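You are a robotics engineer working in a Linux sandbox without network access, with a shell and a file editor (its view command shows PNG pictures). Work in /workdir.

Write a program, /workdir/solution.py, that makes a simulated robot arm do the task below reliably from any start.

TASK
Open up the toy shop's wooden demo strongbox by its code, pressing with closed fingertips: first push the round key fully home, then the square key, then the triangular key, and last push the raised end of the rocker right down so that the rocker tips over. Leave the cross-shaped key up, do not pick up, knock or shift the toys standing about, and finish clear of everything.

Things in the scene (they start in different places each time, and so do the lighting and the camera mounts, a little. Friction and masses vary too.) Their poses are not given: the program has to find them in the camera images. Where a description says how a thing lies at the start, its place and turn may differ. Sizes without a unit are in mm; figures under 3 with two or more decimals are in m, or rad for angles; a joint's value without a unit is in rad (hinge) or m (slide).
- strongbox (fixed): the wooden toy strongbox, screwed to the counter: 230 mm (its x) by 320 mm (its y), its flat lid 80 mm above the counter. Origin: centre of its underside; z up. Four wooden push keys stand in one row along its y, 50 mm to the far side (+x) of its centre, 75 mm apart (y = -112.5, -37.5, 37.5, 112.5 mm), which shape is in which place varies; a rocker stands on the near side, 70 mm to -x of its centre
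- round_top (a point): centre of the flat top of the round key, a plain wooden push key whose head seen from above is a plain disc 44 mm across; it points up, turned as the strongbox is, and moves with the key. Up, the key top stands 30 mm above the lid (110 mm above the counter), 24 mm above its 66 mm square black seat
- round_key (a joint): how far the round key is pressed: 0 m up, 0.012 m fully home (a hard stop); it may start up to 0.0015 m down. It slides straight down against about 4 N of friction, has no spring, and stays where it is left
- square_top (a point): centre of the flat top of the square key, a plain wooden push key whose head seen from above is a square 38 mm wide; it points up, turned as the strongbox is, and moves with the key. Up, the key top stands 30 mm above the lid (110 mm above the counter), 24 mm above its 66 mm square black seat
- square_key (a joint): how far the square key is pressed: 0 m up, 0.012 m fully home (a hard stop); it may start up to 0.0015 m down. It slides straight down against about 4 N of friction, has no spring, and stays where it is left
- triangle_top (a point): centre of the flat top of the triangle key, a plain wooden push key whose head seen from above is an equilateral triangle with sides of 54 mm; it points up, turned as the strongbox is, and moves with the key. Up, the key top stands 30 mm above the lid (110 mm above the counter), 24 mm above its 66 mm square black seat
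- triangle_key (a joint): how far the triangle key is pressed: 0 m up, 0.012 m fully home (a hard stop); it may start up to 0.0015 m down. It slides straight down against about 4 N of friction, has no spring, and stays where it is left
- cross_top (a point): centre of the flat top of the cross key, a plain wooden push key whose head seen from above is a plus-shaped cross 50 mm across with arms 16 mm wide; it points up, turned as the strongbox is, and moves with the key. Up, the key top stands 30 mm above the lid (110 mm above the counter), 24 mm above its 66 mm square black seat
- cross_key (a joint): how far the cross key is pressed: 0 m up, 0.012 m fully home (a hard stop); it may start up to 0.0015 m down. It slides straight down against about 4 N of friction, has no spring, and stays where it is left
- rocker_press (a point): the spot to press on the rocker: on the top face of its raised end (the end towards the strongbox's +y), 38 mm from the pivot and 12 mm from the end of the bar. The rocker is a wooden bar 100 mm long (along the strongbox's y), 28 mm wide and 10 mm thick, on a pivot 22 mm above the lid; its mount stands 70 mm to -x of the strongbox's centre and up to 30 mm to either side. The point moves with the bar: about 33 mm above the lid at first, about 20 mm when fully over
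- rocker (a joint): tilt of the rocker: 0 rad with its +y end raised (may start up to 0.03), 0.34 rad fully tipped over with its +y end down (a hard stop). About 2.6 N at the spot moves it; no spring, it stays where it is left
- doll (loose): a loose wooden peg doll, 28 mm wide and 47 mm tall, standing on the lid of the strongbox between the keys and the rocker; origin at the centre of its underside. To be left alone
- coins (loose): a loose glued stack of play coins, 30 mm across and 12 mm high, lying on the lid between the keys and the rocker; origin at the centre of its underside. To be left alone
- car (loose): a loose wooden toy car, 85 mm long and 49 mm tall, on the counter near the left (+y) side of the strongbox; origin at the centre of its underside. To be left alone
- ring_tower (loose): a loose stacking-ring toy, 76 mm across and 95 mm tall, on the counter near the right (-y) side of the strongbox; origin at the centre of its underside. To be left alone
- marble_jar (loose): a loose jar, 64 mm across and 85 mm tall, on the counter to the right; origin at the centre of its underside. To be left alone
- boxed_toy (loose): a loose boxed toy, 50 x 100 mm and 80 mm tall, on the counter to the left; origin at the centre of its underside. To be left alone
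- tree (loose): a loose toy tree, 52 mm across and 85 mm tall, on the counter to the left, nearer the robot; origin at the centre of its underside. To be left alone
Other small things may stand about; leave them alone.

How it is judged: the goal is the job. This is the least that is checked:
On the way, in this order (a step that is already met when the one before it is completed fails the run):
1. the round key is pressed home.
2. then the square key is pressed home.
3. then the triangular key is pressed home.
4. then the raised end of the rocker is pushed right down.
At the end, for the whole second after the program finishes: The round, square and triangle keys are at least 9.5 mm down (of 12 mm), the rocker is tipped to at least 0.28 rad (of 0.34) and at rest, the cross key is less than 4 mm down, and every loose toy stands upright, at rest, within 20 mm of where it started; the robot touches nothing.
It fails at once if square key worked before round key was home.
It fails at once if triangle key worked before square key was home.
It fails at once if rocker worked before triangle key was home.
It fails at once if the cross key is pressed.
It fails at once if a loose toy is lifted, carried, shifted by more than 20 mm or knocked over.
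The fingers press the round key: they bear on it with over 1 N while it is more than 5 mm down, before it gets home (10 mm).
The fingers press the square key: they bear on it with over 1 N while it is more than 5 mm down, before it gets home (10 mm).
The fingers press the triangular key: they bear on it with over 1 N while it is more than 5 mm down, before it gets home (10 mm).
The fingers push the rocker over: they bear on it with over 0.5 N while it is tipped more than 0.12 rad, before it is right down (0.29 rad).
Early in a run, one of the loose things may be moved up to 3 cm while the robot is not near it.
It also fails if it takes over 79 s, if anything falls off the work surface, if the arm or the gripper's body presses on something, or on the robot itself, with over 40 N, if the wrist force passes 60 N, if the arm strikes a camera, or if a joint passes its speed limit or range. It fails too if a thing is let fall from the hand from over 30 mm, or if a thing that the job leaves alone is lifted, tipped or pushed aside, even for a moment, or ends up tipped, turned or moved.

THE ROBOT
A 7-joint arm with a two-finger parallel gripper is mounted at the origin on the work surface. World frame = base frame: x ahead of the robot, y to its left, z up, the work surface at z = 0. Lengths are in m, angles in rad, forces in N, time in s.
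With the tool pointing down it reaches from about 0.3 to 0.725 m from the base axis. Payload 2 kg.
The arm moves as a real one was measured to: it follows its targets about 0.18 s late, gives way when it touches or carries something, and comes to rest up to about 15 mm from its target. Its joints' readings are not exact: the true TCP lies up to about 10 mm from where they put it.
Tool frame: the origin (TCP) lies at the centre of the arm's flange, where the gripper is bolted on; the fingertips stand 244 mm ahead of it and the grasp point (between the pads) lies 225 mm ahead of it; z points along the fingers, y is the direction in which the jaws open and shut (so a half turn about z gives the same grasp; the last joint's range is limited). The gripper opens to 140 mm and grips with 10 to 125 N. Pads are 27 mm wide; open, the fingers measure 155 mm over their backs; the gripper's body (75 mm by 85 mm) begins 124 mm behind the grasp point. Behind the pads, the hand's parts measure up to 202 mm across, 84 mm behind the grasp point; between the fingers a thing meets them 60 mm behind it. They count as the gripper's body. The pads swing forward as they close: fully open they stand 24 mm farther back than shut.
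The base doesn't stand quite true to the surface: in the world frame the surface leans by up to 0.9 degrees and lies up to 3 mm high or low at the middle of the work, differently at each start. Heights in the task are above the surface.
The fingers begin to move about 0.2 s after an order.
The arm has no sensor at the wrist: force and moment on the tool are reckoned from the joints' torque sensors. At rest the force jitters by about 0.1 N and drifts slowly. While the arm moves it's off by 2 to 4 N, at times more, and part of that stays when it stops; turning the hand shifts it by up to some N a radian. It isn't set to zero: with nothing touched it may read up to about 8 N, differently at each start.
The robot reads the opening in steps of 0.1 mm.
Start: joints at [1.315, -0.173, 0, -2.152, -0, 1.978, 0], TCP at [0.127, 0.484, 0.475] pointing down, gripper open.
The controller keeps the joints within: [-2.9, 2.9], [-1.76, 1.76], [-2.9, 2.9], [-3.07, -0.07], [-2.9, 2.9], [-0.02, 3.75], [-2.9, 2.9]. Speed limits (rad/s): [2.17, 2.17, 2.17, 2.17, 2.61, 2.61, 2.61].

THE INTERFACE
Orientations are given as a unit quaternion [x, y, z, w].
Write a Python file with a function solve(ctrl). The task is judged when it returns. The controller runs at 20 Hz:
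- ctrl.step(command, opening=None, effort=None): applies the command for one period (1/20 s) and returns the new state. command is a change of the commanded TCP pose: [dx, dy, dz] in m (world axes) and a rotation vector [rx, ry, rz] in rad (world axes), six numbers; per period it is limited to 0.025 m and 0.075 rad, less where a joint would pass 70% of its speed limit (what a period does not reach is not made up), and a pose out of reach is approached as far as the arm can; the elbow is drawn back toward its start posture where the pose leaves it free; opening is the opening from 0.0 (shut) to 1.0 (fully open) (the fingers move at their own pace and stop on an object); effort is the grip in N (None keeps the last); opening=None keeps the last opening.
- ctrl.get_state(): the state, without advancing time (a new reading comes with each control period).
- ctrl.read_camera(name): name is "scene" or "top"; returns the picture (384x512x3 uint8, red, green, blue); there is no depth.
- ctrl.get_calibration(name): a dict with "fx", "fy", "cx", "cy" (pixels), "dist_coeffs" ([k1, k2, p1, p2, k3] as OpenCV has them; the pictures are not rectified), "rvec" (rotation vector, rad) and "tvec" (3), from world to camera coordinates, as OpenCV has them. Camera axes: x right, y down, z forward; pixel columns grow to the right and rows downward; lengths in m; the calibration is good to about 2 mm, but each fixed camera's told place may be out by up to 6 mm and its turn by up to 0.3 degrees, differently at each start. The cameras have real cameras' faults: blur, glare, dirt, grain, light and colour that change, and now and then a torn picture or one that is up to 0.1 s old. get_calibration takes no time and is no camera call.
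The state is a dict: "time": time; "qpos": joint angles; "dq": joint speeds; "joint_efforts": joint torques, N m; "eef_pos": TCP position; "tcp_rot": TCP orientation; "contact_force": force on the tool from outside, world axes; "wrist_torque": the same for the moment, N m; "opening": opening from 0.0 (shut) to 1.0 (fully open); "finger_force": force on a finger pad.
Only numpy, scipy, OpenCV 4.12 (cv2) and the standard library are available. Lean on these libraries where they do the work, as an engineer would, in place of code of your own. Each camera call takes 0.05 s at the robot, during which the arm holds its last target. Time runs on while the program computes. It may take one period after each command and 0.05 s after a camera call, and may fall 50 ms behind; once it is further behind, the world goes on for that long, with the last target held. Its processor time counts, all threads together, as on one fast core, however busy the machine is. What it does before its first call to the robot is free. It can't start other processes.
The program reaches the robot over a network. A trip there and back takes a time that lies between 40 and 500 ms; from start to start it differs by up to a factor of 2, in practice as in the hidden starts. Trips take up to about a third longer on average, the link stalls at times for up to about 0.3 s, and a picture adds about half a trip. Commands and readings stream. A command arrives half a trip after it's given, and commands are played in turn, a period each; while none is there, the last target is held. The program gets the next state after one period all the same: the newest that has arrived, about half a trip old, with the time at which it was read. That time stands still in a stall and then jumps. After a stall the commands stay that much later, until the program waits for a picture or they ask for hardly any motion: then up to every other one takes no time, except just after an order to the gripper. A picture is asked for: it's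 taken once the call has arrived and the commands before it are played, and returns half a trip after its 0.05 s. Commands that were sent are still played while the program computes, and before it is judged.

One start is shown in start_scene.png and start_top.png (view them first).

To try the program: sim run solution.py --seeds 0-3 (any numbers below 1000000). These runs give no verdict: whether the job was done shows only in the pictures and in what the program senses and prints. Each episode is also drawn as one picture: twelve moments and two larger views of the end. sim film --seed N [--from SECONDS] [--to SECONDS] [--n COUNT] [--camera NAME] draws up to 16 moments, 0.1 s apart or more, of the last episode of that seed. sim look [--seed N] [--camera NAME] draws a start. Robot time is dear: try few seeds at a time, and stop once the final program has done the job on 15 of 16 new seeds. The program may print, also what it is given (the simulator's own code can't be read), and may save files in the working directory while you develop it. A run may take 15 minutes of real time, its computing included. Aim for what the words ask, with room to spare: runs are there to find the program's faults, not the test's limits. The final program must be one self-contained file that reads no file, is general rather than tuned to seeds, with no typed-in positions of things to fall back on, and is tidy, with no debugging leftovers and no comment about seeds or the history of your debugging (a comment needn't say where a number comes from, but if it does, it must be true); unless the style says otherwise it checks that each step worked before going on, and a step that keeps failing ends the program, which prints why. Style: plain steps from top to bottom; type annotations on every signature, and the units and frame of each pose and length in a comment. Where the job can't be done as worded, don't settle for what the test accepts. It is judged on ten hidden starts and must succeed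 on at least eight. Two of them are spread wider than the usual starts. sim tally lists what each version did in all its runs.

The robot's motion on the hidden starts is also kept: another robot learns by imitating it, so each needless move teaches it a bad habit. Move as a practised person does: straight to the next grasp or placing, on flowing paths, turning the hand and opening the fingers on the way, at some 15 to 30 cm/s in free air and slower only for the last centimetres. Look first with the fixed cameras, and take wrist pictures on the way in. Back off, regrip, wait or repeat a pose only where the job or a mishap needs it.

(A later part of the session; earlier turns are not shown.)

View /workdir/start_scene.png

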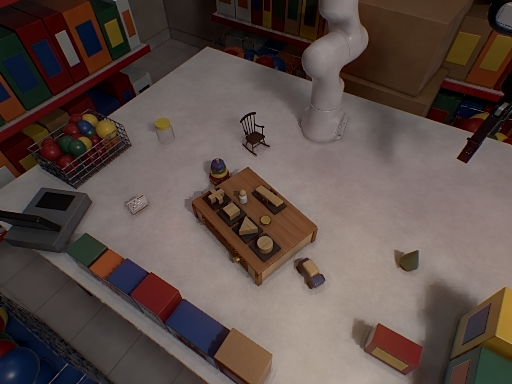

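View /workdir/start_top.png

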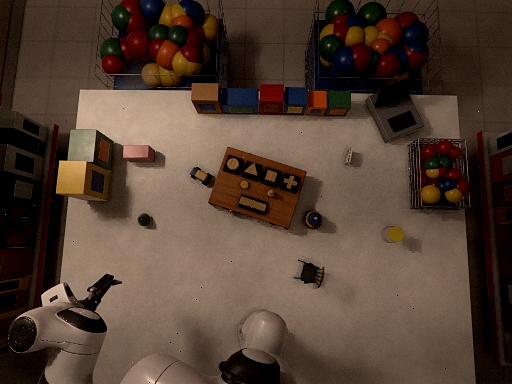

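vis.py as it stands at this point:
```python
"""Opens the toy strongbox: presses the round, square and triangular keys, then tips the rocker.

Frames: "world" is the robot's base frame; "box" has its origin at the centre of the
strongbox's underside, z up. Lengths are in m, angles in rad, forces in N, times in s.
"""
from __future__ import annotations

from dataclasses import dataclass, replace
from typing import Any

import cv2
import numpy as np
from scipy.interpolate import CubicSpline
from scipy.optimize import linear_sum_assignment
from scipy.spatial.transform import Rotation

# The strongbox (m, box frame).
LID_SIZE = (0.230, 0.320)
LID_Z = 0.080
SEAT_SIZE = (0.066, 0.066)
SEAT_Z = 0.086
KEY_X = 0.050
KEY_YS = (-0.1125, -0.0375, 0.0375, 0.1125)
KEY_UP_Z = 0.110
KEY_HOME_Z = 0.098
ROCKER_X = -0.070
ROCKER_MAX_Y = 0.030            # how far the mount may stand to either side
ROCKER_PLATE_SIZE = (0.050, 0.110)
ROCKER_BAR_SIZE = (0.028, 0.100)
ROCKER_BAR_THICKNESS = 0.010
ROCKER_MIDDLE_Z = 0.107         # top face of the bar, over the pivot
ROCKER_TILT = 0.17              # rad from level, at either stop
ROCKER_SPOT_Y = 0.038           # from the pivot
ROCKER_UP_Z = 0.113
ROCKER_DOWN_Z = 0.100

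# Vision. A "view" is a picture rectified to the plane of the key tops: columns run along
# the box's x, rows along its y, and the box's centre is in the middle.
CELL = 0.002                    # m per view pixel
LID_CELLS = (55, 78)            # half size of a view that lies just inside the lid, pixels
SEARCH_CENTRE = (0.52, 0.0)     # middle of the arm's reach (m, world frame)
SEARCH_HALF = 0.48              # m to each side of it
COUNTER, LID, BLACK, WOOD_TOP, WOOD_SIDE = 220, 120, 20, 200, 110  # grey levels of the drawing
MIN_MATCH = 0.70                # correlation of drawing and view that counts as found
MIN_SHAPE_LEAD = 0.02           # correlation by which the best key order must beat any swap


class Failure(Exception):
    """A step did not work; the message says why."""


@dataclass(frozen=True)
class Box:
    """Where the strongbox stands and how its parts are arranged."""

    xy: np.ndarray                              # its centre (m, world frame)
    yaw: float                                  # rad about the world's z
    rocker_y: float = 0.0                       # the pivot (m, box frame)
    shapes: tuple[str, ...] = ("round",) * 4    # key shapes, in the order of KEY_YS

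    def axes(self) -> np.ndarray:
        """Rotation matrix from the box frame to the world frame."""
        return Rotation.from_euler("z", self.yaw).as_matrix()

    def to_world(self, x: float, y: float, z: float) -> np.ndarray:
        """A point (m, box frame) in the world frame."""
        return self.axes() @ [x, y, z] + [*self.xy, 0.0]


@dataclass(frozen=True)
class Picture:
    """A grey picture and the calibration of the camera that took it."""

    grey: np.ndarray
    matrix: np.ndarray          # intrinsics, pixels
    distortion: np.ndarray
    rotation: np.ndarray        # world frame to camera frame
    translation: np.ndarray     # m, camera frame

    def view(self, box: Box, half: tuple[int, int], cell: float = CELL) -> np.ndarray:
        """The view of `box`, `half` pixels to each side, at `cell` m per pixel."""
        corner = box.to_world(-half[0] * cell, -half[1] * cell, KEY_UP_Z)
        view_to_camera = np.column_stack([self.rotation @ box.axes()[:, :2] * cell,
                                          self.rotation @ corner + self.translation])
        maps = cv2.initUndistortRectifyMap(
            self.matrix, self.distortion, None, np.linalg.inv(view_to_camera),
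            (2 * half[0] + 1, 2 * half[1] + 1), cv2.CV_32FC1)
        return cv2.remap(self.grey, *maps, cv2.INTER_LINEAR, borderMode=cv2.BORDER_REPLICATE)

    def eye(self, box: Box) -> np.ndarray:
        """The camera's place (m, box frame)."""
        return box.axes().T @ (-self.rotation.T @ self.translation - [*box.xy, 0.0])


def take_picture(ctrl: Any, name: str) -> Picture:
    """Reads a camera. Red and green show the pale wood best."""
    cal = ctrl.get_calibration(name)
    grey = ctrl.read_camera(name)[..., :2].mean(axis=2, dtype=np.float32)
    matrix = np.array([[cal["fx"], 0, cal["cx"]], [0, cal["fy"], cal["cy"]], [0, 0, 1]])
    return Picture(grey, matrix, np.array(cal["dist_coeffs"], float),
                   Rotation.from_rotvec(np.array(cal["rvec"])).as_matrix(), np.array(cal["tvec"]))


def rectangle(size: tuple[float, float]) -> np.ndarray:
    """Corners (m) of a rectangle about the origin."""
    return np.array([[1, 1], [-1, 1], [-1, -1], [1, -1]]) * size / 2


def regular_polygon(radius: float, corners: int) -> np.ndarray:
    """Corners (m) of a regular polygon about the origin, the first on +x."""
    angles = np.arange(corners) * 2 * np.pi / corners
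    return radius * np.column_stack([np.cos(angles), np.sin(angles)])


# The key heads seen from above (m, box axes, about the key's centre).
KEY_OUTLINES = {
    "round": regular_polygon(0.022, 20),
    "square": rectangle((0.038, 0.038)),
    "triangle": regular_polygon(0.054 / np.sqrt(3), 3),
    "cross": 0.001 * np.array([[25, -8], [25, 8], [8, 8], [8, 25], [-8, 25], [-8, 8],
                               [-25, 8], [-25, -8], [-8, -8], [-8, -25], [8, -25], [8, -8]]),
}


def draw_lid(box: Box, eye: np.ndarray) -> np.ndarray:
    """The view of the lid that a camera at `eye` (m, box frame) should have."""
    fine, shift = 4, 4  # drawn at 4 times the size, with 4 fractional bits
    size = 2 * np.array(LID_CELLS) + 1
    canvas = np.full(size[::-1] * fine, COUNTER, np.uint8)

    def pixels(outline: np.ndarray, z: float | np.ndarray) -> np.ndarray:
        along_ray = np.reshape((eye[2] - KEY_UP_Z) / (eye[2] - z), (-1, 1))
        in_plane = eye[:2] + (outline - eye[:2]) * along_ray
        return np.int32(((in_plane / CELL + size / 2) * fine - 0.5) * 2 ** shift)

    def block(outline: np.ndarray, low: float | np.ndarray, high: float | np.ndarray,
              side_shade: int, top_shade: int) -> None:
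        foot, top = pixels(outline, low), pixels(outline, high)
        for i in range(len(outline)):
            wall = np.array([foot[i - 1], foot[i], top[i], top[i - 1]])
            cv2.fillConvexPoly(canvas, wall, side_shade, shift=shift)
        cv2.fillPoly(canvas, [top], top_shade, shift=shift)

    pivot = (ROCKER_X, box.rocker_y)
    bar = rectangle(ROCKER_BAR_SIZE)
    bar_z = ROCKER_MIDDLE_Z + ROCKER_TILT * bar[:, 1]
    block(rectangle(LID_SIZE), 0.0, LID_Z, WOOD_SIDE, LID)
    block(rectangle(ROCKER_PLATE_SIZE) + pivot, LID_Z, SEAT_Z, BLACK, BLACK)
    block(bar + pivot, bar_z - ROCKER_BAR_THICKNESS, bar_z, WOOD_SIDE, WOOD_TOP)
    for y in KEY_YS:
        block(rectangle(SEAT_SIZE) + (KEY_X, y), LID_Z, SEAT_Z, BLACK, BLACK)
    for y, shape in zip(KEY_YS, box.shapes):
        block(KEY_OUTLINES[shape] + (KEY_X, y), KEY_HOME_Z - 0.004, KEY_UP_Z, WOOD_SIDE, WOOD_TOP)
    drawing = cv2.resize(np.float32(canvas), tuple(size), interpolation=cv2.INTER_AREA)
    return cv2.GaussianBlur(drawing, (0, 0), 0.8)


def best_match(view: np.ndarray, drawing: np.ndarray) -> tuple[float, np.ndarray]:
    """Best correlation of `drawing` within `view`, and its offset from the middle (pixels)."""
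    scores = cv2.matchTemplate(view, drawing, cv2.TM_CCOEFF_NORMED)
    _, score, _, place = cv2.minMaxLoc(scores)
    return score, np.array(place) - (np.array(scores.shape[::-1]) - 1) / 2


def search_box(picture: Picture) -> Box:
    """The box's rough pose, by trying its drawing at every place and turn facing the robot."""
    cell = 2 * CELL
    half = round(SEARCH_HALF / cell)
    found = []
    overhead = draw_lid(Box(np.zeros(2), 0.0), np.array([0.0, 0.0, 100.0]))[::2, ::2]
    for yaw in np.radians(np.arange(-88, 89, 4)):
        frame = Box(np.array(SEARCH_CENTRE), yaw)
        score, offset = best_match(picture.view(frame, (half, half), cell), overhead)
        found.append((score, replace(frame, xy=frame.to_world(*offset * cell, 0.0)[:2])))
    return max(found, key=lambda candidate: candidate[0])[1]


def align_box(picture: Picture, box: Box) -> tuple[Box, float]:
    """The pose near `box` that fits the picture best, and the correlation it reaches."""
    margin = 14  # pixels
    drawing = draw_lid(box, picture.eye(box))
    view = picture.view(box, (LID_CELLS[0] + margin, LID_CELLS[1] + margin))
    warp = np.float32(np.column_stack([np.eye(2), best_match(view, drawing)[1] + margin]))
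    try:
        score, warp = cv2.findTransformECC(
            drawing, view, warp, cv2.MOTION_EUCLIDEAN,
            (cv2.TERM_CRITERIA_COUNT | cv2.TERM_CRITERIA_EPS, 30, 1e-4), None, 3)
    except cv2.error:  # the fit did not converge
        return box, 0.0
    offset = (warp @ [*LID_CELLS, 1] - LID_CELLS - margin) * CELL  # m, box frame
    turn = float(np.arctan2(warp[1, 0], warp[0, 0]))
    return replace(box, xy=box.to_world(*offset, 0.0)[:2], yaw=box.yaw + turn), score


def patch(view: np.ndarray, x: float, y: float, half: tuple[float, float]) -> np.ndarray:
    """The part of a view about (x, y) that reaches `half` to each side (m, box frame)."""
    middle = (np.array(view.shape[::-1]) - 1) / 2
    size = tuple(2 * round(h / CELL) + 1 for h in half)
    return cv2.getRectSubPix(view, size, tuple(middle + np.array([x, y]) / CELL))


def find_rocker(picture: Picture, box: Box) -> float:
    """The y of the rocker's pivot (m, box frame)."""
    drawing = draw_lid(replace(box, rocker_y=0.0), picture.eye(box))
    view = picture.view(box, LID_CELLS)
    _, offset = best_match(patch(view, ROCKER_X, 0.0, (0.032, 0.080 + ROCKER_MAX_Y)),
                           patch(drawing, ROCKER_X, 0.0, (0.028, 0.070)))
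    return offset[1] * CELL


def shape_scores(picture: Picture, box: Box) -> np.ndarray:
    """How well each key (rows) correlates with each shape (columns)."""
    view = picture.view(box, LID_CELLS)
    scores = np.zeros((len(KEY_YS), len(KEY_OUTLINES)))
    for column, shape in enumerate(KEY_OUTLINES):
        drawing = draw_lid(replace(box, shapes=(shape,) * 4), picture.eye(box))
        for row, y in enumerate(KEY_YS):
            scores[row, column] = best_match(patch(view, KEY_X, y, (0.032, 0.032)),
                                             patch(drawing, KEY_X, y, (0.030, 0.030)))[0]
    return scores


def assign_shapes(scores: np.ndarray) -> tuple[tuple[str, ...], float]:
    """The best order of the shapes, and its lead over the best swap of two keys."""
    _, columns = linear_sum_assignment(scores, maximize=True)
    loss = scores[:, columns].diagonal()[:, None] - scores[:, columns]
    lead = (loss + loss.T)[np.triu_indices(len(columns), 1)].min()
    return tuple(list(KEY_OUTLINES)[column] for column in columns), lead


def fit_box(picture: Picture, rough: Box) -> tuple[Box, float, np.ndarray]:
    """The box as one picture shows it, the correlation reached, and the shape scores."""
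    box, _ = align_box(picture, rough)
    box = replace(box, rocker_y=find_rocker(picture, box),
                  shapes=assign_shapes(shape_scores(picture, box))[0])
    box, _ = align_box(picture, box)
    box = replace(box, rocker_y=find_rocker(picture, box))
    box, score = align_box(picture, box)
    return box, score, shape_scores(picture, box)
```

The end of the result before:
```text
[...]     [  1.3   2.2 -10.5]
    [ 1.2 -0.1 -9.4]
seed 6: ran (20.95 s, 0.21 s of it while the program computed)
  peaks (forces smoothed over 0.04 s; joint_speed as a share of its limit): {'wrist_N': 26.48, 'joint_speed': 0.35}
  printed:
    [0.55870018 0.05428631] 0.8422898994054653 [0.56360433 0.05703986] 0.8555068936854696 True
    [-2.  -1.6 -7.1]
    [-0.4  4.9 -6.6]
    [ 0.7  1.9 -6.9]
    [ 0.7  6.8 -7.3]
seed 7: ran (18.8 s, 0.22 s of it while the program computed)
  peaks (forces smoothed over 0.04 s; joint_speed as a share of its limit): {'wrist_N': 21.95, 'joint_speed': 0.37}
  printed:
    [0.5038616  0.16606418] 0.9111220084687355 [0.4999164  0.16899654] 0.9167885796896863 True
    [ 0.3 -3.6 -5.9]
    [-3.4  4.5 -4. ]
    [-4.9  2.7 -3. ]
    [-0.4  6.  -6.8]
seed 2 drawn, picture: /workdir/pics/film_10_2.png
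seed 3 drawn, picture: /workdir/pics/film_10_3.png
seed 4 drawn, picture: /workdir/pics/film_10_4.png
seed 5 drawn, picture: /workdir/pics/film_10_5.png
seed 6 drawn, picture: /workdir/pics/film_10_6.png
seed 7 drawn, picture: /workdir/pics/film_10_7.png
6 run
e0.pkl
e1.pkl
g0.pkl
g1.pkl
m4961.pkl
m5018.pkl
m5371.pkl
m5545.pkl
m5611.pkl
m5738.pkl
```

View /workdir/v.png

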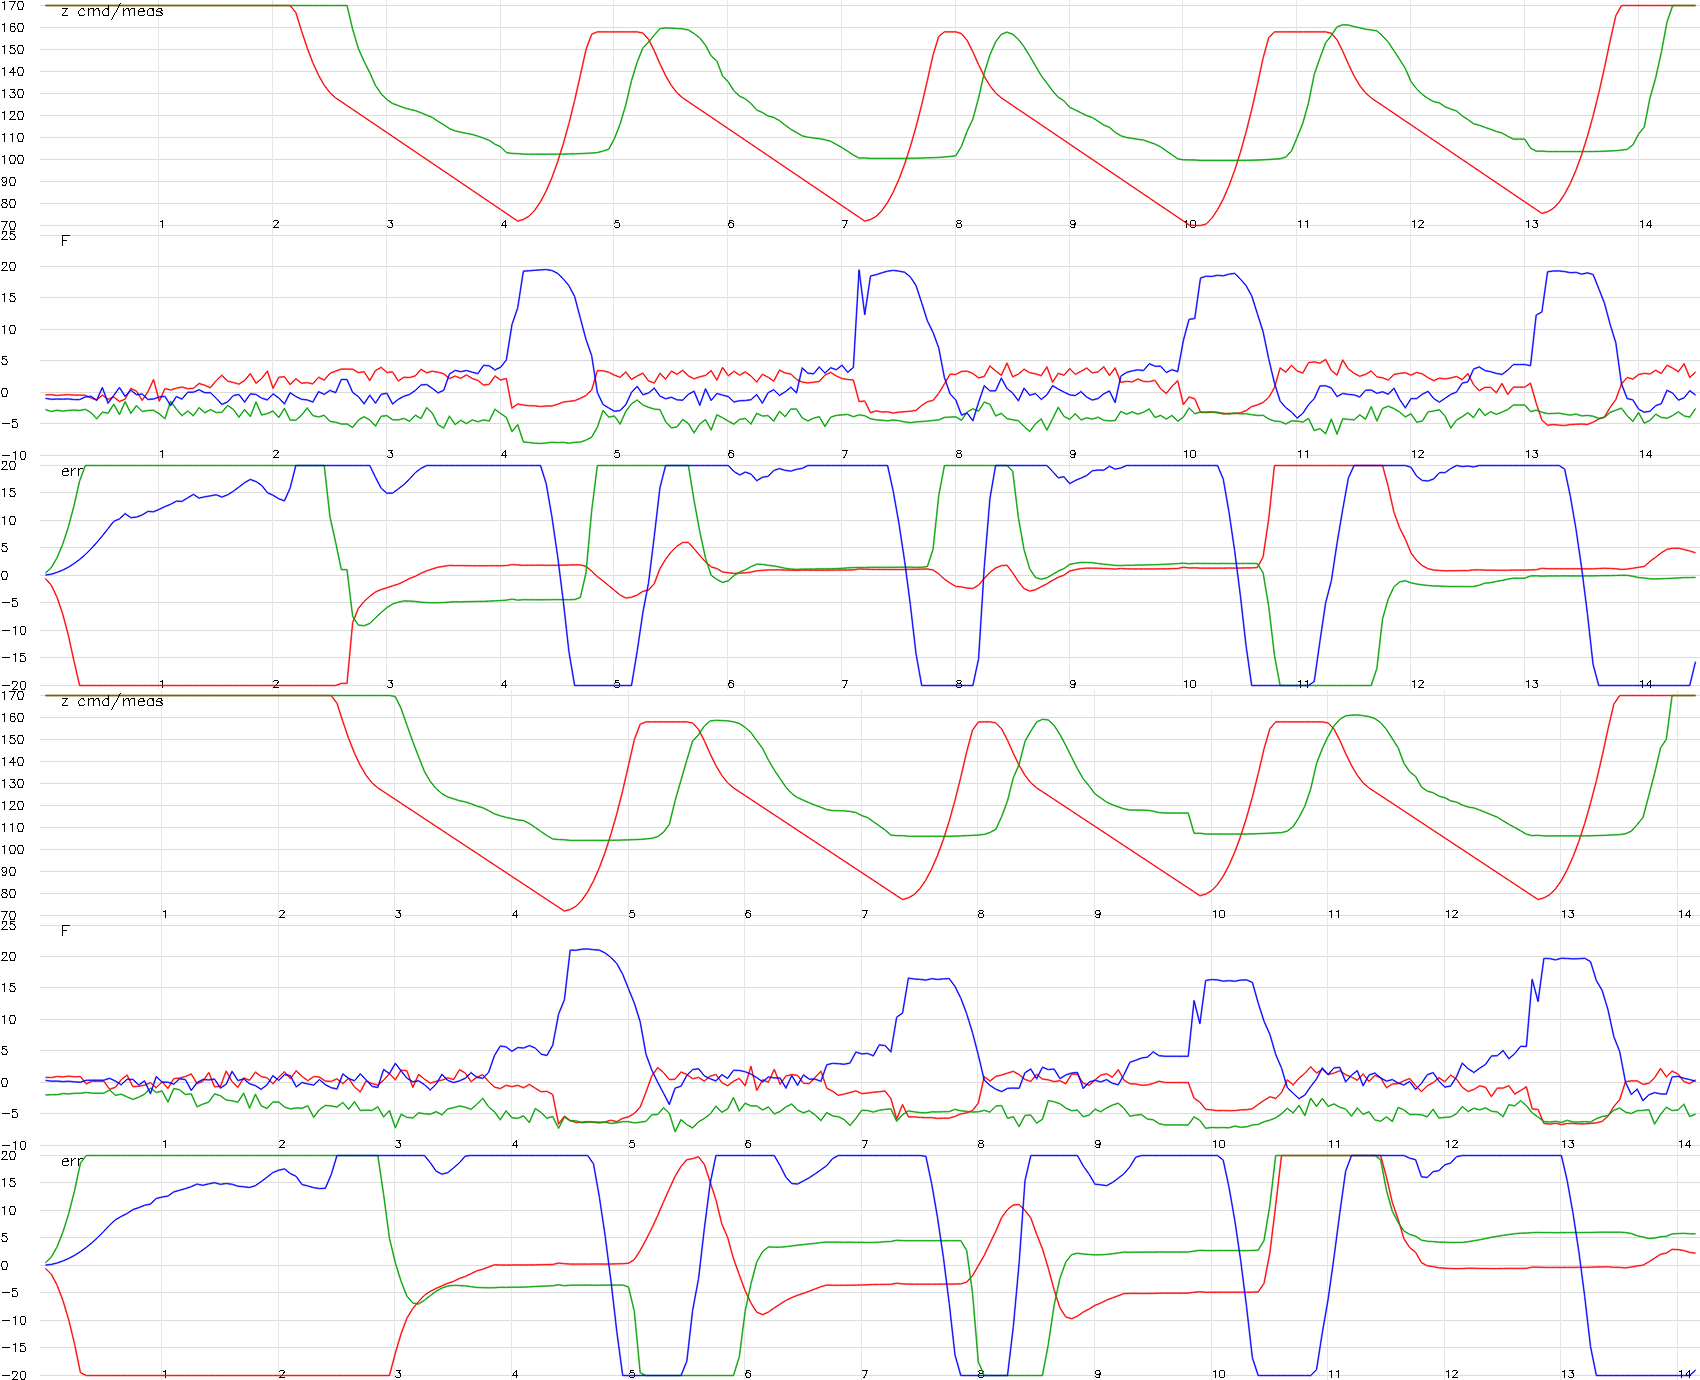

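```bash
cd /workdir; cat > t3.py <<'E'
import pickle,glob
import vis
from vis import *
np.set_printoptions(precision=1,suppress=True,linewidth=200)
rows=[]
for f in sorted(glob.glob('data/m*')):
    d=pickle.load(open(f,'rb'));b=Box(**d['b']);L=d['log'];print(f,np.degrees(b.yaw))
    for m,e in d['marks']:
        o=[]
        for i in (m-8,m,m+8,m+16,e-1):
            s=L[i];o.append((Rotation.from_quat(s['tcp_rot']).apply([0,0,.244]))[:2]*1e3)
        print('  tilt',*o,' flange',(s['eef_pos']-s['cmd'])[:2]*1e3)
    r=[]
    vis.KEY_UP_Z=.099
    for t,tip,p,(x,y) in zip(d['T'],d['tips'],d['pics'],[(KEY_X,KEY_YS[b.shapes.index(k)]) for k in('round','square','triangle')]+[(ROCKER_X,b.rocker_y+.036)]):
        p=Picture(**p);c=replace(b,xy=b.to_world(x,y,0)[:2]);v=p.view(c,(125,125),.0004)
        v=cv2.cvtColor(np.uint8(255*(v/v.max())**.6),cv2.COLOR_GRAY2BGR)
        cv2.drawMarker(v,(125,125),(0,255,0),cv2.MARKER_CROSS,12)
        e=b.axes().T@(tip-t);q=np.int32((rectangle((.027,.015))+e[:2])/.0004+125)
        cv2.polylines(v,[q],True,(0,0,255));r.append(v)
    vis.KEY_UP_Z=.11
    rows.append(np.vstack(r))
cv2.imwrite('v.png',np.hstack(rows))
E
python3 t3.py
```

View /workdir/v.png

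```text
data/m4961.pkl 4.619727809490785
  tilt [-1.1  2.1] [ 1.  -1.1] [-1.6 -4.9] [-0.9 -4.6] [-0.4 -3.7]  flange [ 2.4 -0.8]
  tilt [1.3 1.8] [1.4 1.4] [-2.5 -0.4] [-2.3 -0.9] [-1.1 -0.6]  flange [2.3 2.1]
  tilt [-0.4  0.6] [3.6 1.8] [-2.1  0.5] [-2.3  0. ] [-1.1  0.2]  flange [2.5 2. ]
  tilt [0.6 3.4] [-5.4  1.1] [-3.9 -1.3] [-2.1 -1.1] [-1.1 -0.5]  flange [2.4 0.4]
data/m5018.pkl 8.77104856864539
  tilt [0.8 0. ] [ 1.3 -2. ] [-1.9 -5.6] [-1.6 -5.6] [-1.3 -4.1]  flange [1.6 0.4]
  tilt [1.1 3.4] [0.7 5.7] [-3.6  3.2] [-3.7  3. ] [-3.8  2.8]  flange [0.4 1.7]
  tilt [-2.6  3.2] [0.8 6.1] [-4.   2.8] [-4.2  2.7] [-4.9  2.5]  flange [0.1 0.2]
  tilt [-0.8  3. ] [-6.4 -0.5] [-4.7  0.6] [-2.8  1.3] [-1.5  1.4]  flange [1.2 4.6]
data/m5371.pkl -10.921839022292621
  tilt [ 1.5 -0.8] [ 2.1 -1.2] [-3.  -4.5] [-2.7 -4.2] [-2.  -1.9]  flange [ 1.6 -1. ]
  tilt [-1.5  1.4] [1.9 4.3] [-1.6  4.4] [-2.5  3.6] [-1.2  3.7]  flange [2.2 0.3]
  tilt [-0.8  3.6] [2.1 5.2] [-2.3  4.1] [-2.9  3.9] [-3.1  3.9]  flange [0.7 1.6]
  tilt [-1.   4.1] [-3.3  2.9] [-4.8  2.2] [-2.8  2.3] [-1.2  2.3]  flange [2.4 4.9]
data/m5545.pkl 27.15067485128576
  tilt [ 1.6 -1.6] [ 1.7 -1.6] [-2.4 -5.7] [-1.8 -5. ] [-1.4 -2.7]  flange [ 1.9 -0.1]
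  tilt [2.  2.2] [ 4.  -2.7] [-3.2 -5.2] [-2.8 -3.6] [-3.5 -0.6]  flange [-1.1  0.2]
  tilt [-0.3  5.5] [-4.9  5. ] [-3.9  3.8] [-2.9  4. ] [-1.7  4.2]  flange [ 2.3 -0. ]
  tilt [0.1 3. ] [-2.9  1.5] [-3.4  2.2] [-2.   1.9] [-1.2  0.9]  flange [2.4 4.5]
data/m5611.pkl 10.465814680536143
  tilt [ 1.5 -2. ] [ 4.3 -1.8] [-2.3 -5.5] [-2.1 -3.8] [-2.8  0.5]  flange [ 0.8 -2.1]
  tilt [0.1 2.9] [1.1 5.6] [-2.8  3.7] [-3.5  3.1] [-2.2  3.3]  flange [1.8 1.7]
  tilt [-1.9  3.4] [0.7 3.1] [-1.1  1.1] [-2.7  0.7] [-1.3  0.8]  flange [2.  1.1]
  tilt [-1.1  1.3] [0.7 2.9] [-5.7  2. ] [-3.8  2.2] [-1.3  2.3]  flange [1.9 4.5]
data/m5738.pkl -15.536985536592235
  tilt [ 1.5 -1.2] [ 3.8 -2.1] [-2.1 -3.9] [-3.4 -2.7] [-2.5  2.5]  flange [-0.3 -1.8]
  tilt [-2.2  3. ] [3.3 1.1] [-1.2  1.4] [-1.5  2.3] [-0.1  2.6]  flange [2.7 1.6]
  tilt [1.9 2.9] [3.1 4.8] [-1.4  4.5] [-1.7  4.5] [-0.8  4.4]  flange [2.  1.4]
  tilt [0.5 4.1] [-2.7  3.2] [-3.9  2.9] [-2.5  2.6] [-0.4  2.3]  flange [2.9 3. ]
```

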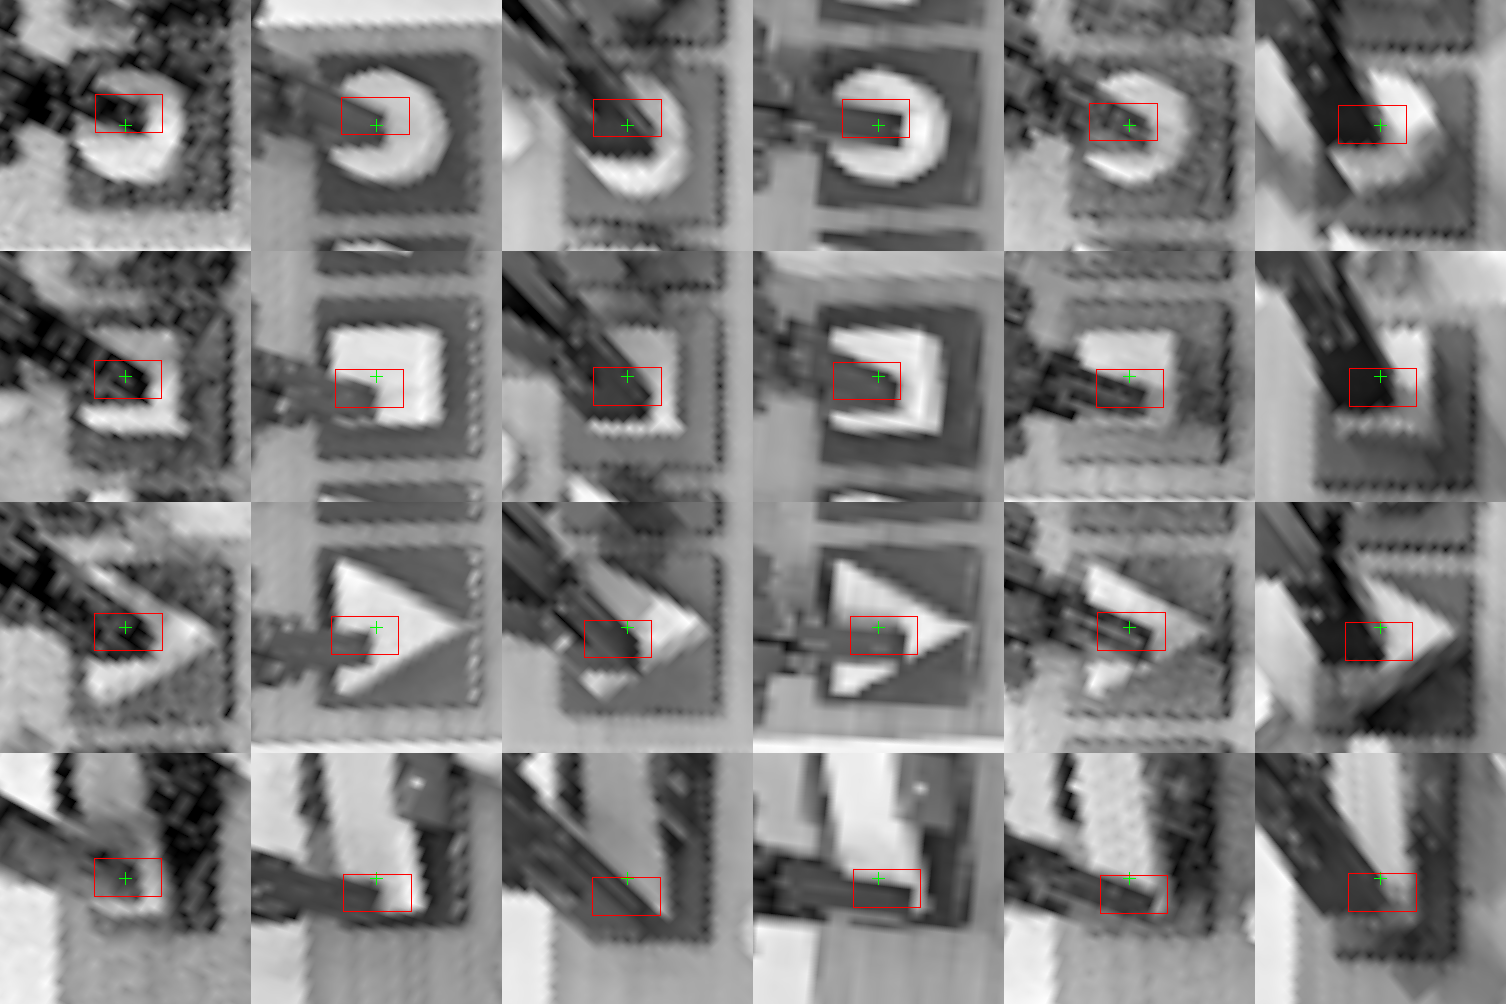

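```bash
cd /workdir; cat > solution.py <<'E'
"""Opens the toy strongbox: presses the round, square and triangular keys, then tips the rocker.

Frames: "world" is the robot's base frame; "box" has its origin at the centre of the
strongbox's underside, z up. Lengths are in m, angles in rad, forces in N, times in s.
"""
from dataclasses import dataclass, replace
from typing import Any, Optional

import cv2
import numpy as np
from scipy.ndimage import uniform_filter1d
from scipy.optimize import linear_sum_assignment
from scipy.spatial.transform import Rotation

CODE = ("round", "square", "triangle", "rocker")

# The strongbox (m, box frame).
LID_SIZE = (0.230, 0.320)
LID_Z = 0.080
SEAT_SIZE = (0.066, 0.066)
SEAT_Z = 0.086
KEY_X = 0.050
KEY_YS = (-0.1125, -0.0375, 0.0375, 0.1125)
KEY_UP_Z = 0.110
KEY_HOME_Z = 0.098
KEY_HEAD_THICKNESS = 0.016
ROCKER_X = -0.070
ROCKER_MAX_Y = 0.030            # how far the mount may stand to either side
ROCKER_PLATE_SIZE = (0.050, 0.110)
ROCKER_BAR_SIZE = (0.028, 0.100)
ROCKER_BAR_THICKNESS = 0.010
ROCKER_MIDDLE_Z = 0.107         # top face of the bar, over the pivot
ROCKER_SLOPE = 0.17             # m per m along the bar, at either stop
ROCKER_AIM_Y = 0.031            # from the pivot; the tips land some 7 mm beyond, on the spot
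ROCKER_UP_Z = 0.113
ROCKER_DOWN_Z = 0.101

# Vision. A "view" is a picture rectified to the plane of the raised key tops: columns run
# along the box's x, rows along its y, and the box's centre is in the middle.
CELL = 0.002                    # m per view pixel
LID_CELLS = (55, 78)            # half size of a view of the lid, pixels
SEARCH_CENTRE = (0.52, 0.0)     # middle of the arm's reach (m, world frame)
SEARCH_HALF = 0.48              # m to each side of it
COUNTER, LID, BLACK, WOOD_TOP, WOOD_SIDE = 220, 120, 20, 200, 110  # grey levels of a drawing
MIN_MATCH = 0.60                # correlation of drawing and view that counts as found
MIN_SHAPE_LEAD = 0.04           # correlation by which the keys' order must beat any swap
MAX_CAMERA_GAP = 0.030          # m between the two cameras' places for the box
LOOKS = 4

# Motion. Heights are those of the fingertips (m, world frame).
PERIOD = 0.05                   # s
TIP = (0.0, 0.0, 0.244)         # closed fingertips (m, tool frame)
TIP_SHORTFALL = 0.004           # m by which the tips stand nearer the base than they read
ARRIVAL_Z = 0.175               # the way in stays above this
HOP_Z = 0.158                   # between presses: 31 mm over the doll's head
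CLEAR_Z = 0.220                 # for looking at the lid, and at the end
FREE_SPEED = 0.28               # m/s
ACCELERATION = 0.45             # m/s^2
CORNER_LENGTH = 0.050           # m of path over which a corner is rounded

# Pressing.
PRESS_SPEED = 0.035             # m/s
SLOW_ZONE = 0.020               # m above a part at which the press begins
MAX_OVERDRIVE = 0.050           # m that the target may sink below a part's stop; the arm yields
STOP_FORCE = 9.0                # N, well over any part's friction
SLIDE_FORCE = 1.5               # N, well under a key's friction
SLIDE_BAND = (0.0015, 0.011)    # m above its stop between which a key is sliding
STOP_TOLERANCE = 0.006          # m, half the drop from a pressed key to its seat


class Failure(Exception):
    """A step keeps failing; the message says why."""


# ------------------------------------------------------------------ the box and its drawing

@dataclass(frozen=True)
class Box:
    """Where the strongbox stands and how its parts are arranged."""

    xy: np.ndarray                              # its centre (m, world frame)
    yaw: float                                  # rad about the world's z
    rocker_y: float = 0.0                       # the pivot (m, box frame)
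    shapes: tuple[str, ...] = ("round",) * 4    # key shapes, in the order of KEY_YS

    def axes(self) -> np.ndarray:
        """Rotation matrix from the box frame to the world frame."""
        return Rotation.from_euler("z", self.yaw).as_matrix()

    def to_world(self, x: float, y: float, z: float) -> np.ndarray:
        """A point (m, box frame) in the world frame."""
        return self.axes() @ [x, y, z] + [*self.xy, 0.0]

    def spot(self, part: str) -> tuple[float, float]:
        """Where to press a key or the rocker (m, box frame)."""
        if part == "rocker":
            return ROCKER_X, self.rocker_y + ROCKER_AIM_Y
        return KEY_X, KEY_YS[self.shapes.index(part)]


def rectangle(size: tuple[float, float]) -> np.ndarray:
    """Corners (m) of a rectangle about the origin."""
    return np.array([[1, 1], [-1, 1], [-1, -1], [1, -1]]) * size / 2


def regular_polygon(radius: float, corners: int) -> np.ndarray:
    """Corners (m) of a regular polygon about the origin, the first on +x."""
    angles = np.arange(corners) * 2 * np.pi / corners
    return radius * np.column_stack([np.cos(angles), np.sin(angles)])


# The key heads seen from above (m, box axes, about the key's centre).
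KEY_OUTLINES = {
    "round": regular_polygon(0.022, 20),
    "square": rectangle((0.038, 0.038)),
    "triangle": regular_polygon(0.054 / np.sqrt(3), 3),
    "cross": 0.001 * np.array([[25, -8], [25, 8], [8, 8], [8, 25], [-8, 25], [-8, 8],
                               [-25, 8], [-25, -8], [-8, -8], [-8, -25], [8, -25], [8, -8]]),
}


def draw_lid(box: Box, eye: np.ndarray, down: Optional[str] = None) -> np.ndarray:
    """The view that a camera at `eye` (m, box frame) should have, with the part `down` pressed."""
    fine, shift = 4, 4  # drawn at 4 times the size, with 4 fractional bits
    size = 2 * np.array(LID_CELLS) + 1
    canvas = np.full(size[::-1] * fine, COUNTER, np.uint8)

    def pixels(outline: np.ndarray, z: float | np.ndarray) -> np.ndarray:
        """An outline at height z (m, box frame) on the canvas."""
        along_ray = np.reshape((eye[2] - KEY_UP_Z) / (eye[2] - z), (-1, 1))
        in_plane = eye[:2] + (outline - eye[:2]) * along_ray
        return np.int32(((in_plane / CELL + size / 2) * fine - 0.5) * 2 ** shift)

    def block(outline: np.ndarray, low: float | np.ndarray, high: float | np.ndarray,
              side_shade: int, top_shade: int) -> None:
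        """Paints an upright prism between two heights (m, box frame)."""
        foot, top = pixels(outline, low), pixels(outline, high)
        for i in range(len(outline)):
            wall = np.array([foot[i - 1], foot[i], top[i], top[i - 1]])
            cv2.fillConvexPoly(canvas, wall, side_shade, shift=shift)
        cv2.fillPoly(canvas, [top], top_shade, shift=shift)

    pivot = (ROCKER_X, box.rocker_y)
    bar = rectangle(ROCKER_BAR_SIZE)
    bar_z = ROCKER_MIDDLE_Z + (-1 if down == "rocker" else 1) * ROCKER_SLOPE * bar[:, 1]
    block(rectangle(LID_SIZE), 0.0, LID_Z, WOOD_SIDE, LID)
    block(rectangle(ROCKER_PLATE_SIZE) + pivot, LID_Z, SEAT_Z, BLACK, BLACK)
    block(bar + pivot, bar_z - ROCKER_BAR_THICKNESS, bar_z, WOOD_SIDE, WOOD_TOP)
    for y in KEY_YS:
        block(rectangle(SEAT_SIZE) + (KEY_X, y), LID_Z, SEAT_Z, BLACK, BLACK)
    for y, shape in zip(KEY_YS, box.shapes):
        top_z = KEY_HOME_Z if shape == down else KEY_UP_Z
        foot_z = max(SEAT_Z, top_z - KEY_HEAD_THICKNESS)
        block(KEY_OUTLINES[shape] + (KEY_X, y), foot_z, top_z, WOOD_SIDE, WOOD_TOP)
    drawing = cv2.resize(np.float32(canvas), tuple(size), interpolation=cv2.INTER_AREA)
    return cv2.GaussianBlur(drawing, (0, 0), 0.8)


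# ------------------------------------------------------------------ seeing

@dataclass(frozen=True)
class Picture:
    """A grey picture and the calibration of the camera that took it."""

    grey: np.ndarray
    matrix: np.ndarray          # intrinsics, pixels
    distortion: np.ndarray
    rotation: np.ndarray        # world frame to camera frame
    translation: np.ndarray     # m, camera frame

    def view(self, box: Box, half: tuple[int, int], cell: float = CELL) -> np.ndarray:
        """The view of `box`, `half` pixels to each side, at `cell` m per pixel."""
        corner = box.to_world(-half[0] * cell, -half[1] * cell, KEY_UP_Z)
        view_to_camera = np.column_stack([self.rotation @ box.axes()[:, :2] * cell,
                                          self.rotation @ corner + self.translation])
        maps = cv2.initUndistortRectifyMap(
            self.matrix, self.distortion, None, np.linalg.inv(view_to_camera),
            (2 * half[0] + 1, 2 * half[1] + 1), cv2.CV_32FC1)
        return cv2.remap(self.grey, *maps, cv2.INTER_LINEAR, borderMode=cv2.BORDER_REPLICATE)

    def eye(self, box: Box) -> np.ndarray:
        """The camera's place (m, box frame)."""
        return box.axes().T @ (-self.rotation.T @ self.translation - [*box.xy, 0.0])


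@dataclass(frozen=True)
class Sighting:
    """The box as one camera shows it."""

    box: Box
    match: float                # correlation of the whole lid with its drawing
    shape_scores: np.ndarray    # correlation of each key (rows) with each shape (columns)


def take_picture(ctrl: Any, name: str) -> Picture:
    """Reads a camera, keeping red and green, in which the pale wood stands out."""
    cal = ctrl.get_calibration(name)
    grey = ctrl.read_camera(name)[..., :2].mean(axis=2, dtype=np.float32)
    matrix = np.array([[cal["fx"], 0, cal["cx"]], [0, cal["fy"], cal["cy"]], [0, 0, 1]])
    return Picture(grey, matrix, np.array(cal["dist_coeffs"], float),
                   Rotation.from_rotvec(np.array(cal["rvec"])).as_matrix(), np.array(cal["tvec"]))


def best_match(view: np.ndarray, drawing: np.ndarray) -> tuple[float, np.ndarray]:
    """Best correlation of `drawing` within `view`, and its offset from the middle (pixels)."""
    scores = cv2.matchTemplate(view, drawing, cv2.TM_CCOEFF_NORMED)
    _, score, _, place = cv2.minMaxLoc(scores)
    return score, np.array(place) - (np.array(scores.shape[::-1]) - 1) / 2


def patch(view: np.ndarray, centre: tuple[float, float], half: tuple[float, float]) -> np.ndarray:
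    """The part of a view that reaches `half` to each side of `centre` (m, box frame)."""
    middle = (np.array(view.shape[::-1]) - 1) / 2
    size = tuple(2 * round(h / CELL) + 1 for h in half)
    return cv2.getRectSubPix(view, size, tuple(middle + np.array(centre) / CELL))


def search_box(picture: Picture) -> Box:
    """The box's rough pose, by trying its drawing at every place and turn facing the robot."""
    cell = 2 * CELL
    half = round(SEARCH_HALF / cell)
    far_above = np.array([0.0, 0.0, 100.0])  # m, box frame
    drawing = draw_lid(Box(np.zeros(2), 0.0), far_above)[::2, ::2]
    found = []
    for yaw in np.radians(np.arange(-88, 89, 4)):
        frame = Box(np.array(SEARCH_CENTRE), yaw)
        score, offset = best_match(picture.view(frame, (half, half), cell), drawing)
        found.append((score, replace(frame, xy=frame.to_world(*offset * cell, 0.0)[:2])))
    return max(found, key=lambda candidate: candidate[0])[1]


def align_box(picture: Picture, box: Box) -> tuple[Box, float]:
    """The pose near `box` that fits the picture best, and the correlation it reaches."""
    margin = 14  # pixels
    drawing = draw_lid(box, picture.eye(box))
    view = picture.view(box, (LID_CELLS[0] + margin, LID_CELLS[1] + margin))
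    warp = np.float32(np.column_stack([np.eye(2), best_match(view, drawing)[1] + margin]))
    try:
        score, warp = cv2.findTransformECC(
            drawing, view, warp, cv2.MOTION_EUCLIDEAN,
            (cv2.TERM_CRITERIA_COUNT | cv2.TERM_CRITERIA_EPS, 30, 1e-4), None, 3)
    except cv2.error:  # the fit did not converge
        return box, 0.0
    offset = (warp @ [*LID_CELLS, 1] - LID_CELLS - margin) * CELL  # m, box frame
    turn = float(np.arctan2(warp[1, 0], warp[0, 0]))
    return replace(box, xy=box.to_world(*offset, 0.0)[:2], yaw=box.yaw + turn), score


def find_rocker(picture: Picture, box: Box) -> float:
    """The y of the rocker's pivot (m, box frame)."""
    drawing = draw_lid(replace(box, rocker_y=0.0), picture.eye(box))
    view = picture.view(box, LID_CELLS)
    _, offset = best_match(patch(view, (ROCKER_X, 0.0), (0.032, 0.090 + ROCKER_MAX_Y)),
                           patch(drawing, (ROCKER_X, 0.0), (0.028, 0.070)))
    return offset[1] * CELL


def score_shapes(picture: Picture, box: Box) -> np.ndarray:
    """How well each key (rows) correlates with each shape (columns)."""
    view = picture.view(box, LID_CELLS)
    scores = np.zeros((len(KEY_YS), len(KEY_OUTLINES)))
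    for column, shape in enumerate(KEY_OUTLINES):
        drawing = draw_lid(replace(box, shapes=(shape,) * 4), picture.eye(box))
        for row, y in enumerate(KEY_YS):
            scores[row, column] = best_match(patch(view, (KEY_X, y), (0.032, 0.032)),
                                             patch(drawing, (KEY_X, y), (0.030, 0.030)))[0]
    return scores


def assign_shapes(scores: np.ndarray) -> tuple[tuple[str, ...], float]:
    """The best order of the shapes, and its lead over the best swap of two keys."""
    _, columns = linear_sum_assignment(scores, maximize=True)
    loss = scores[:, columns].diagonal()[:, None] - scores[:, columns]
    lead = (loss + loss.T)[np.triu_indices(len(columns), 1)].min()
    return tuple(list(KEY_OUTLINES)[column] for column in columns), lead


def sight_box(picture: Picture, rough: Box) -> Sighting:
    """Fits the box's pose, its rocker and its keys to one picture."""
    box, match = align_box(picture, rough)
    for _ in range(2):
        box = replace(box, rocker_y=find_rocker(picture, box),
                      shapes=assign_shapes(score_shapes(picture, box))[0])
        box, match = align_box(picture, box)
    return Sighting(box, match, score_shapes(picture, box))


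def locate_box(ctrl: Any) -> tuple[Box, Box, Box]:
    """The box by both cameras together, by the top one and by the scene one."""
    for looks_left in reversed(range(LOOKS)):
        top_picture, scene_picture = take_picture(ctrl, "top"), take_picture(ctrl, "scene")
        top = sight_box(top_picture, search_box(top_picture))
        scene = sight_box(scene_picture,
                          top.box if top.match > MIN_MATCH else search_box(scene_picture))
        good = [sighting for sighting in (top, scene) if sighting.match > MIN_MATCH]
        if len(good) == 2 and np.linalg.norm(top.box.xy - scene.box.xy) > MAX_CAMERA_GAP:
            good = [max(good, key=lambda sighting: sighting.match)]
        if len(good) < (2 if looks_left else 1):  # one camera will do only as a last resort
            continue
        shapes, lead = assign_shapes(np.mean([s.shape_scores for s in good], axis=0))
        if lead > MIN_SHAPE_LEAD:
            boxes = [replace(sighting.box, shapes=shapes) for sighting in good]
            mean = Box(np.mean([b.xy for b in boxes], axis=0), np.mean([b.yaw for b in boxes]),
                       np.mean([b.rocker_y for b in boxes]), shapes)
            return mean, boxes[0], boxes[-1]
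    raise Failure(f"the strongbox and its keys could not be made out in {LOOKS} looks")


def down_margin(picture: Picture, box: Box, part: str) -> float:
    """By how much correlation a part looks pressed rather than raised, in an oblique picture."""
    if part == "rocker":
        centre, half = (ROCKER_X, box.rocker_y), (0.030, 0.064)  # m, box frame
    else:
        centre, half = box.spot(part), (0.034, 0.034)
    seen = patch(picture.view(box, LID_CELLS), centre, half)
    pressed, raised = (best_match(seen, patch(draw_lid(box, picture.eye(box), down), centre, half))
                       for down in (part, None))
    return pressed[0] - raised[0]


# ------------------------------------------------------------------ moving

def rounded_path(corners: np.ndarray) -> np.ndarray:
    """Points about 1 mm apart along a polyline whose corners are rounded (m, world frame)."""
    spacing = 0.001  # m
    along = distances_along(corners)
    samples = np.linspace(0.0, along[-1], int(along[-1] / spacing) + 2)
    path = np.column_stack([np.interp(samples, along, column) for column in corners.T])
    half = round(CORNER_LENGTH / spacing / 2)
    padded = np.pad(path, ((half, half), (0, 0)), "reflect", reflect_type="odd")
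    return uniform_filter1d(padded, 2 * half + 1, axis=0)[half:-half]


def distances_along(points: np.ndarray) -> np.ndarray:
    """The distance (m) travelled at each point of a path."""
    return np.r_[0.0, np.cumsum(np.linalg.norm(np.diff(points, axis=0), axis=1))]


class Arm:
    """Steers the fingertips, with the fingers shut or shutting."""

    def __init__(self, ctrl: Any) -> None:
        self.ctrl = ctrl
        self.state = ctrl.get_state()
        self.target = self.tip()                                # m, world frame
        self.turn = Rotation.from_quat(self.state["tcp_rot"])   # tool frame to world frame
        self.felt: list[tuple[float, float]] = []  # tip height (m, world frame), upward force (N)

    def tip(self) -> np.ndarray:
        """The fingertips as last read (m, world frame)."""
        return self.state["eef_pos"] + Rotation.from_quat(self.state["tcp_rot"]).apply(TIP)

    def step(self, target: np.ndarray, turn: Rotation) -> None:
        """Commands the fingertips to `target` (m, world frame) for one period."""
        shift = (target - turn.apply(TIP)) - (self.target - self.turn.apply(TIP))
        last_time = self.state["time"]
        self.state = self.ctrl.step(np.r_[shift, (turn * self.turn.inv()).as_rotvec()], opening=0.0)
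        self.target, self.turn = target, turn
        if self.state["time"] > last_time:
            self.felt.append((self.tip()[2], self.state["contact_force"][2]))

    def glide(self, corners: list[np.ndarray], turn: Rotation, end_speed: float) -> None:
        """One flowing move past `corners` (m, world frame), turning the hand on the way."""
        path = rounded_path(np.array([self.target, *corners]))
        along = distances_along(path)
        speed = np.sqrt(np.minimum(2 * ACCELERATION * along,
                                   2 * ACCELERATION * (along[-1] - along) + end_speed ** 2))
        speed = np.minimum(speed, FREE_SPEED)
        times = np.r_[0.0, np.cumsum(2 * np.diff(along) / (speed[1:] + speed[:-1]))]
        first_turn, swing = self.turn, (turn * self.turn.inv()).as_rotvec()
        for time in np.linspace(0.0, times[-1], int(times[-1] / PERIOD) + 2)[1:]:
            share = min(1.0, np.interp(time, times, along) / (0.95 * along[-1]))
            self.step(np.array([np.interp(time, times, column) for column in path.T]),
                      Rotation.from_rotvec(share * swing) * first_turn)

    def rise_clear(self) -> None:
        """Lifts the fingertips straight up, off the lid and out of the scene camera's way."""
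        if not np.isclose(self.target[2], CLEAR_Z):
            self.glide([np.r_[self.target[:2], CLEAR_Z]], self.turn, 0.0)


# ------------------------------------------------------------------ pressing

@dataclass(frozen=True)
class Stroke:
    """What a press that met a hard stop felt like."""

    height_error: float         # m, the stop as read less its nominal height
    slid: bool                  # whether something gave way before the stop

    def went_home(self, earlier: Optional["Stroke"]) -> bool:
        """The first key must be felt to slide; later parts must stop level with the one before."""
        if earlier is None:
            return self.slid
        return abs(self.height_error - earlier.height_error) < STOP_TOLERANCE


def press(arm: Arm, box: Box, part: str) -> Optional[Stroke]:
    """Swings over to a part and pushes it down to its stop; None if no stop is met."""
    up_z, down_z = (ROCKER_UP_Z, ROCKER_DOWN_Z) if part == "rocker" else (KEY_UP_Z, KEY_HOME_Z)
    xy = box.to_world(*box.spot(part), 0.0)[:2]  # m, world frame
    xy *= 1 + TIP_SHORTFALL / np.linalg.norm(xy)
    turn = Rotation.from_euler("xz", [np.pi, box.yaw])  # pointing down, jaws along the key row

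    if arm.target[2] < HOP_Z:
        way = [np.r_[arm.target[:2], HOP_Z], np.r_[xy, HOP_Z]]
    else:
        way = [np.r_[xy, ARRIVAL_Z]]
    arm.glide([*way, np.r_[xy, up_z + SLOW_ZONE]], turn, PRESS_SPEED)

    free_force = np.median([force for _, force in arm.felt[-8:]])
    first = len(arm.felt)
    while arm.target[2] > down_z - MAX_OVERDRIVE:
        arm.step(arm.target - [0.0, 0.0, PRESS_SPEED * PERIOD], turn)
        heights, forces = np.transpose(arm.felt[first - 2:]) - [[0.0], [free_force]]
        at_rest = abs(heights[-1] - heights[-2]) < 0.3 * PRESS_SPEED * PERIOD
        if at_rest and forces[-2:].min() > STOP_FORCE:
            above = heights - heights[-1]
            sliding = forces[(above > SLIDE_BAND[0]) & (above < SLIDE_BAND[1])]
            return Stroke(heights[-1] - down_z, sliding.size > 0 and np.median(sliding) > SLIDE_FORCE)
    return None


def work_part(arm: Arm, boxes: tuple[Box, Box, Box], part: str, earlier: Optional[Stroke]) -> Stroke:
    """Presses a part until it is felt, or else seen, to be home. Each retry aims by one camera."""
    for box in boxes:
        stroke = press(arm, box, part)
        if stroke and stroke.went_home(earlier):
            return stroke
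        print(f"{part}: not felt to go home, taking a look")
        arm.rise_clear()
        if stroke and down_margin(take_picture(arm.ctrl, "scene"), boxes[-1], part) > 0:
            return stroke
    raise Failure(f"{part} was not home after {len(boxes)} presses")


def check_result(ctrl: Any, box: Box) -> None:
    """Confirms in the scene camera that the parts of the code are down and the cross is up."""
    for _ in range(LOOKS):
        picture = take_picture(ctrl, "scene")
        wrong = [part for part in (*CODE, "cross")
                 if (down_margin(picture, box, part) > 0) != (part in CODE)]
        if not wrong:
            return
    raise Failure(f"in the last picture these do not stand as they should: {', '.join(wrong)}")


def solve(ctrl: Any) -> None:
    """Does the whole job, or prints why it stopped."""
    try:
        # 1. Find the box, the order of its keys and its rocker.
        boxes = locate_box(ctrl)

        # 2. Press the code, checking each part before going on to the next.
        arm = Arm(ctrl)
        stroke = None
        for part in CODE:
            stroke = work_part(arm, boxes, part, stroke)
            print(f"{part}: home")

        # 3. Rise clear of everything and look at the result.
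        arm.rise_clear()
        check_result(ctrl, boxes[-1])
        print("done: the code is pressed and the cross key is up")
    except Failure as failure:
        print(f"stopped: {failure}")
E
cat > t4.py <<'E'
import pickle,glob
from solution import *
np.set_printoptions(precision=2,suppress=True,linewidth=200)
for f in sorted(glob.glob('data/m*')):
    d=pickle.load(open(f,'rb'));b=Box(**d['b']);L=d['log']
    print(f,*[np.array([down_margin(Picture(**p),b,k) for k in (*CODE,'cross')]) for p in (d['q'],d['pics'][-1])])
    o=[]
    for m,e in d['marks']:
        z=np.array([(s['eef_pos']+Rotation.from_quat(s['tcp_rot']).apply(TIP))[2] for s in L[m:e]]);F=np.array([s['contact_force'][2] for s in L[m:e]])-np.median([s['contact_force'][2] for s in L[m-8:m]])
        a=z-z[-1];o.append((np.median(F[(a>.0015)&(a<.011)]),np.median(F[(a>.0135)&(a<.023)])))
    print('   ',*np.array(o).T)
E
python3 t4.py
```

```text
data/m4961.pkl [-0.23 -0.28 -0.28 -0.16 -0.33] [ 0.15  0.24  0.34  0.19 -0.33]
    [3.97 4.3  4.26 3.74] [ 0.41  0.49  0.19 -0.07]
data/m5018.pkl [-0.14 -0.08 -0.31 -0.21 -0.12] [ 0.25  0.25  0.26  0.26 -0.1 ]
    [5.15 3.57 5.08 3.03] [ 0.33 -0.63  1.12 -0.67]
data/m5371.pkl [-0.14 -0.22 -0.27 -0.17 -0.18] [ 0.26  0.21  0.05  0.17 -0.18]
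    [5.   4.93 5.38 3.48] [0.63 0.65 1.16 0.52]
data/m5545.pkl [-0.13 -0.2  -0.38 -0.26 -0.2 ] [ 0.2   0.27  0.16  0.23 -0.17]
    [4.33 3.06 4.03 4.34] [ 0.99 -0.78 -0.1  -0.21]
data/m5611.pkl [-0.27 -0.3  -0.38 -0.16 -0.3 ] [ 0.19  0.02  0.1   0.14 -0.28]
    [4.47 3.37 4.9  3.45] [-0.05 -0.21  1.06 -0.33]
data/m5738.pkl [-0.3  -0.37 -0.4  -0.21 -0.28] [ 0.15  0.15  0.15  0.16 -0.21]
    [4.21 6.94 4.45 4.41] [ 0.51  2.01  0.12 -0.34]
```

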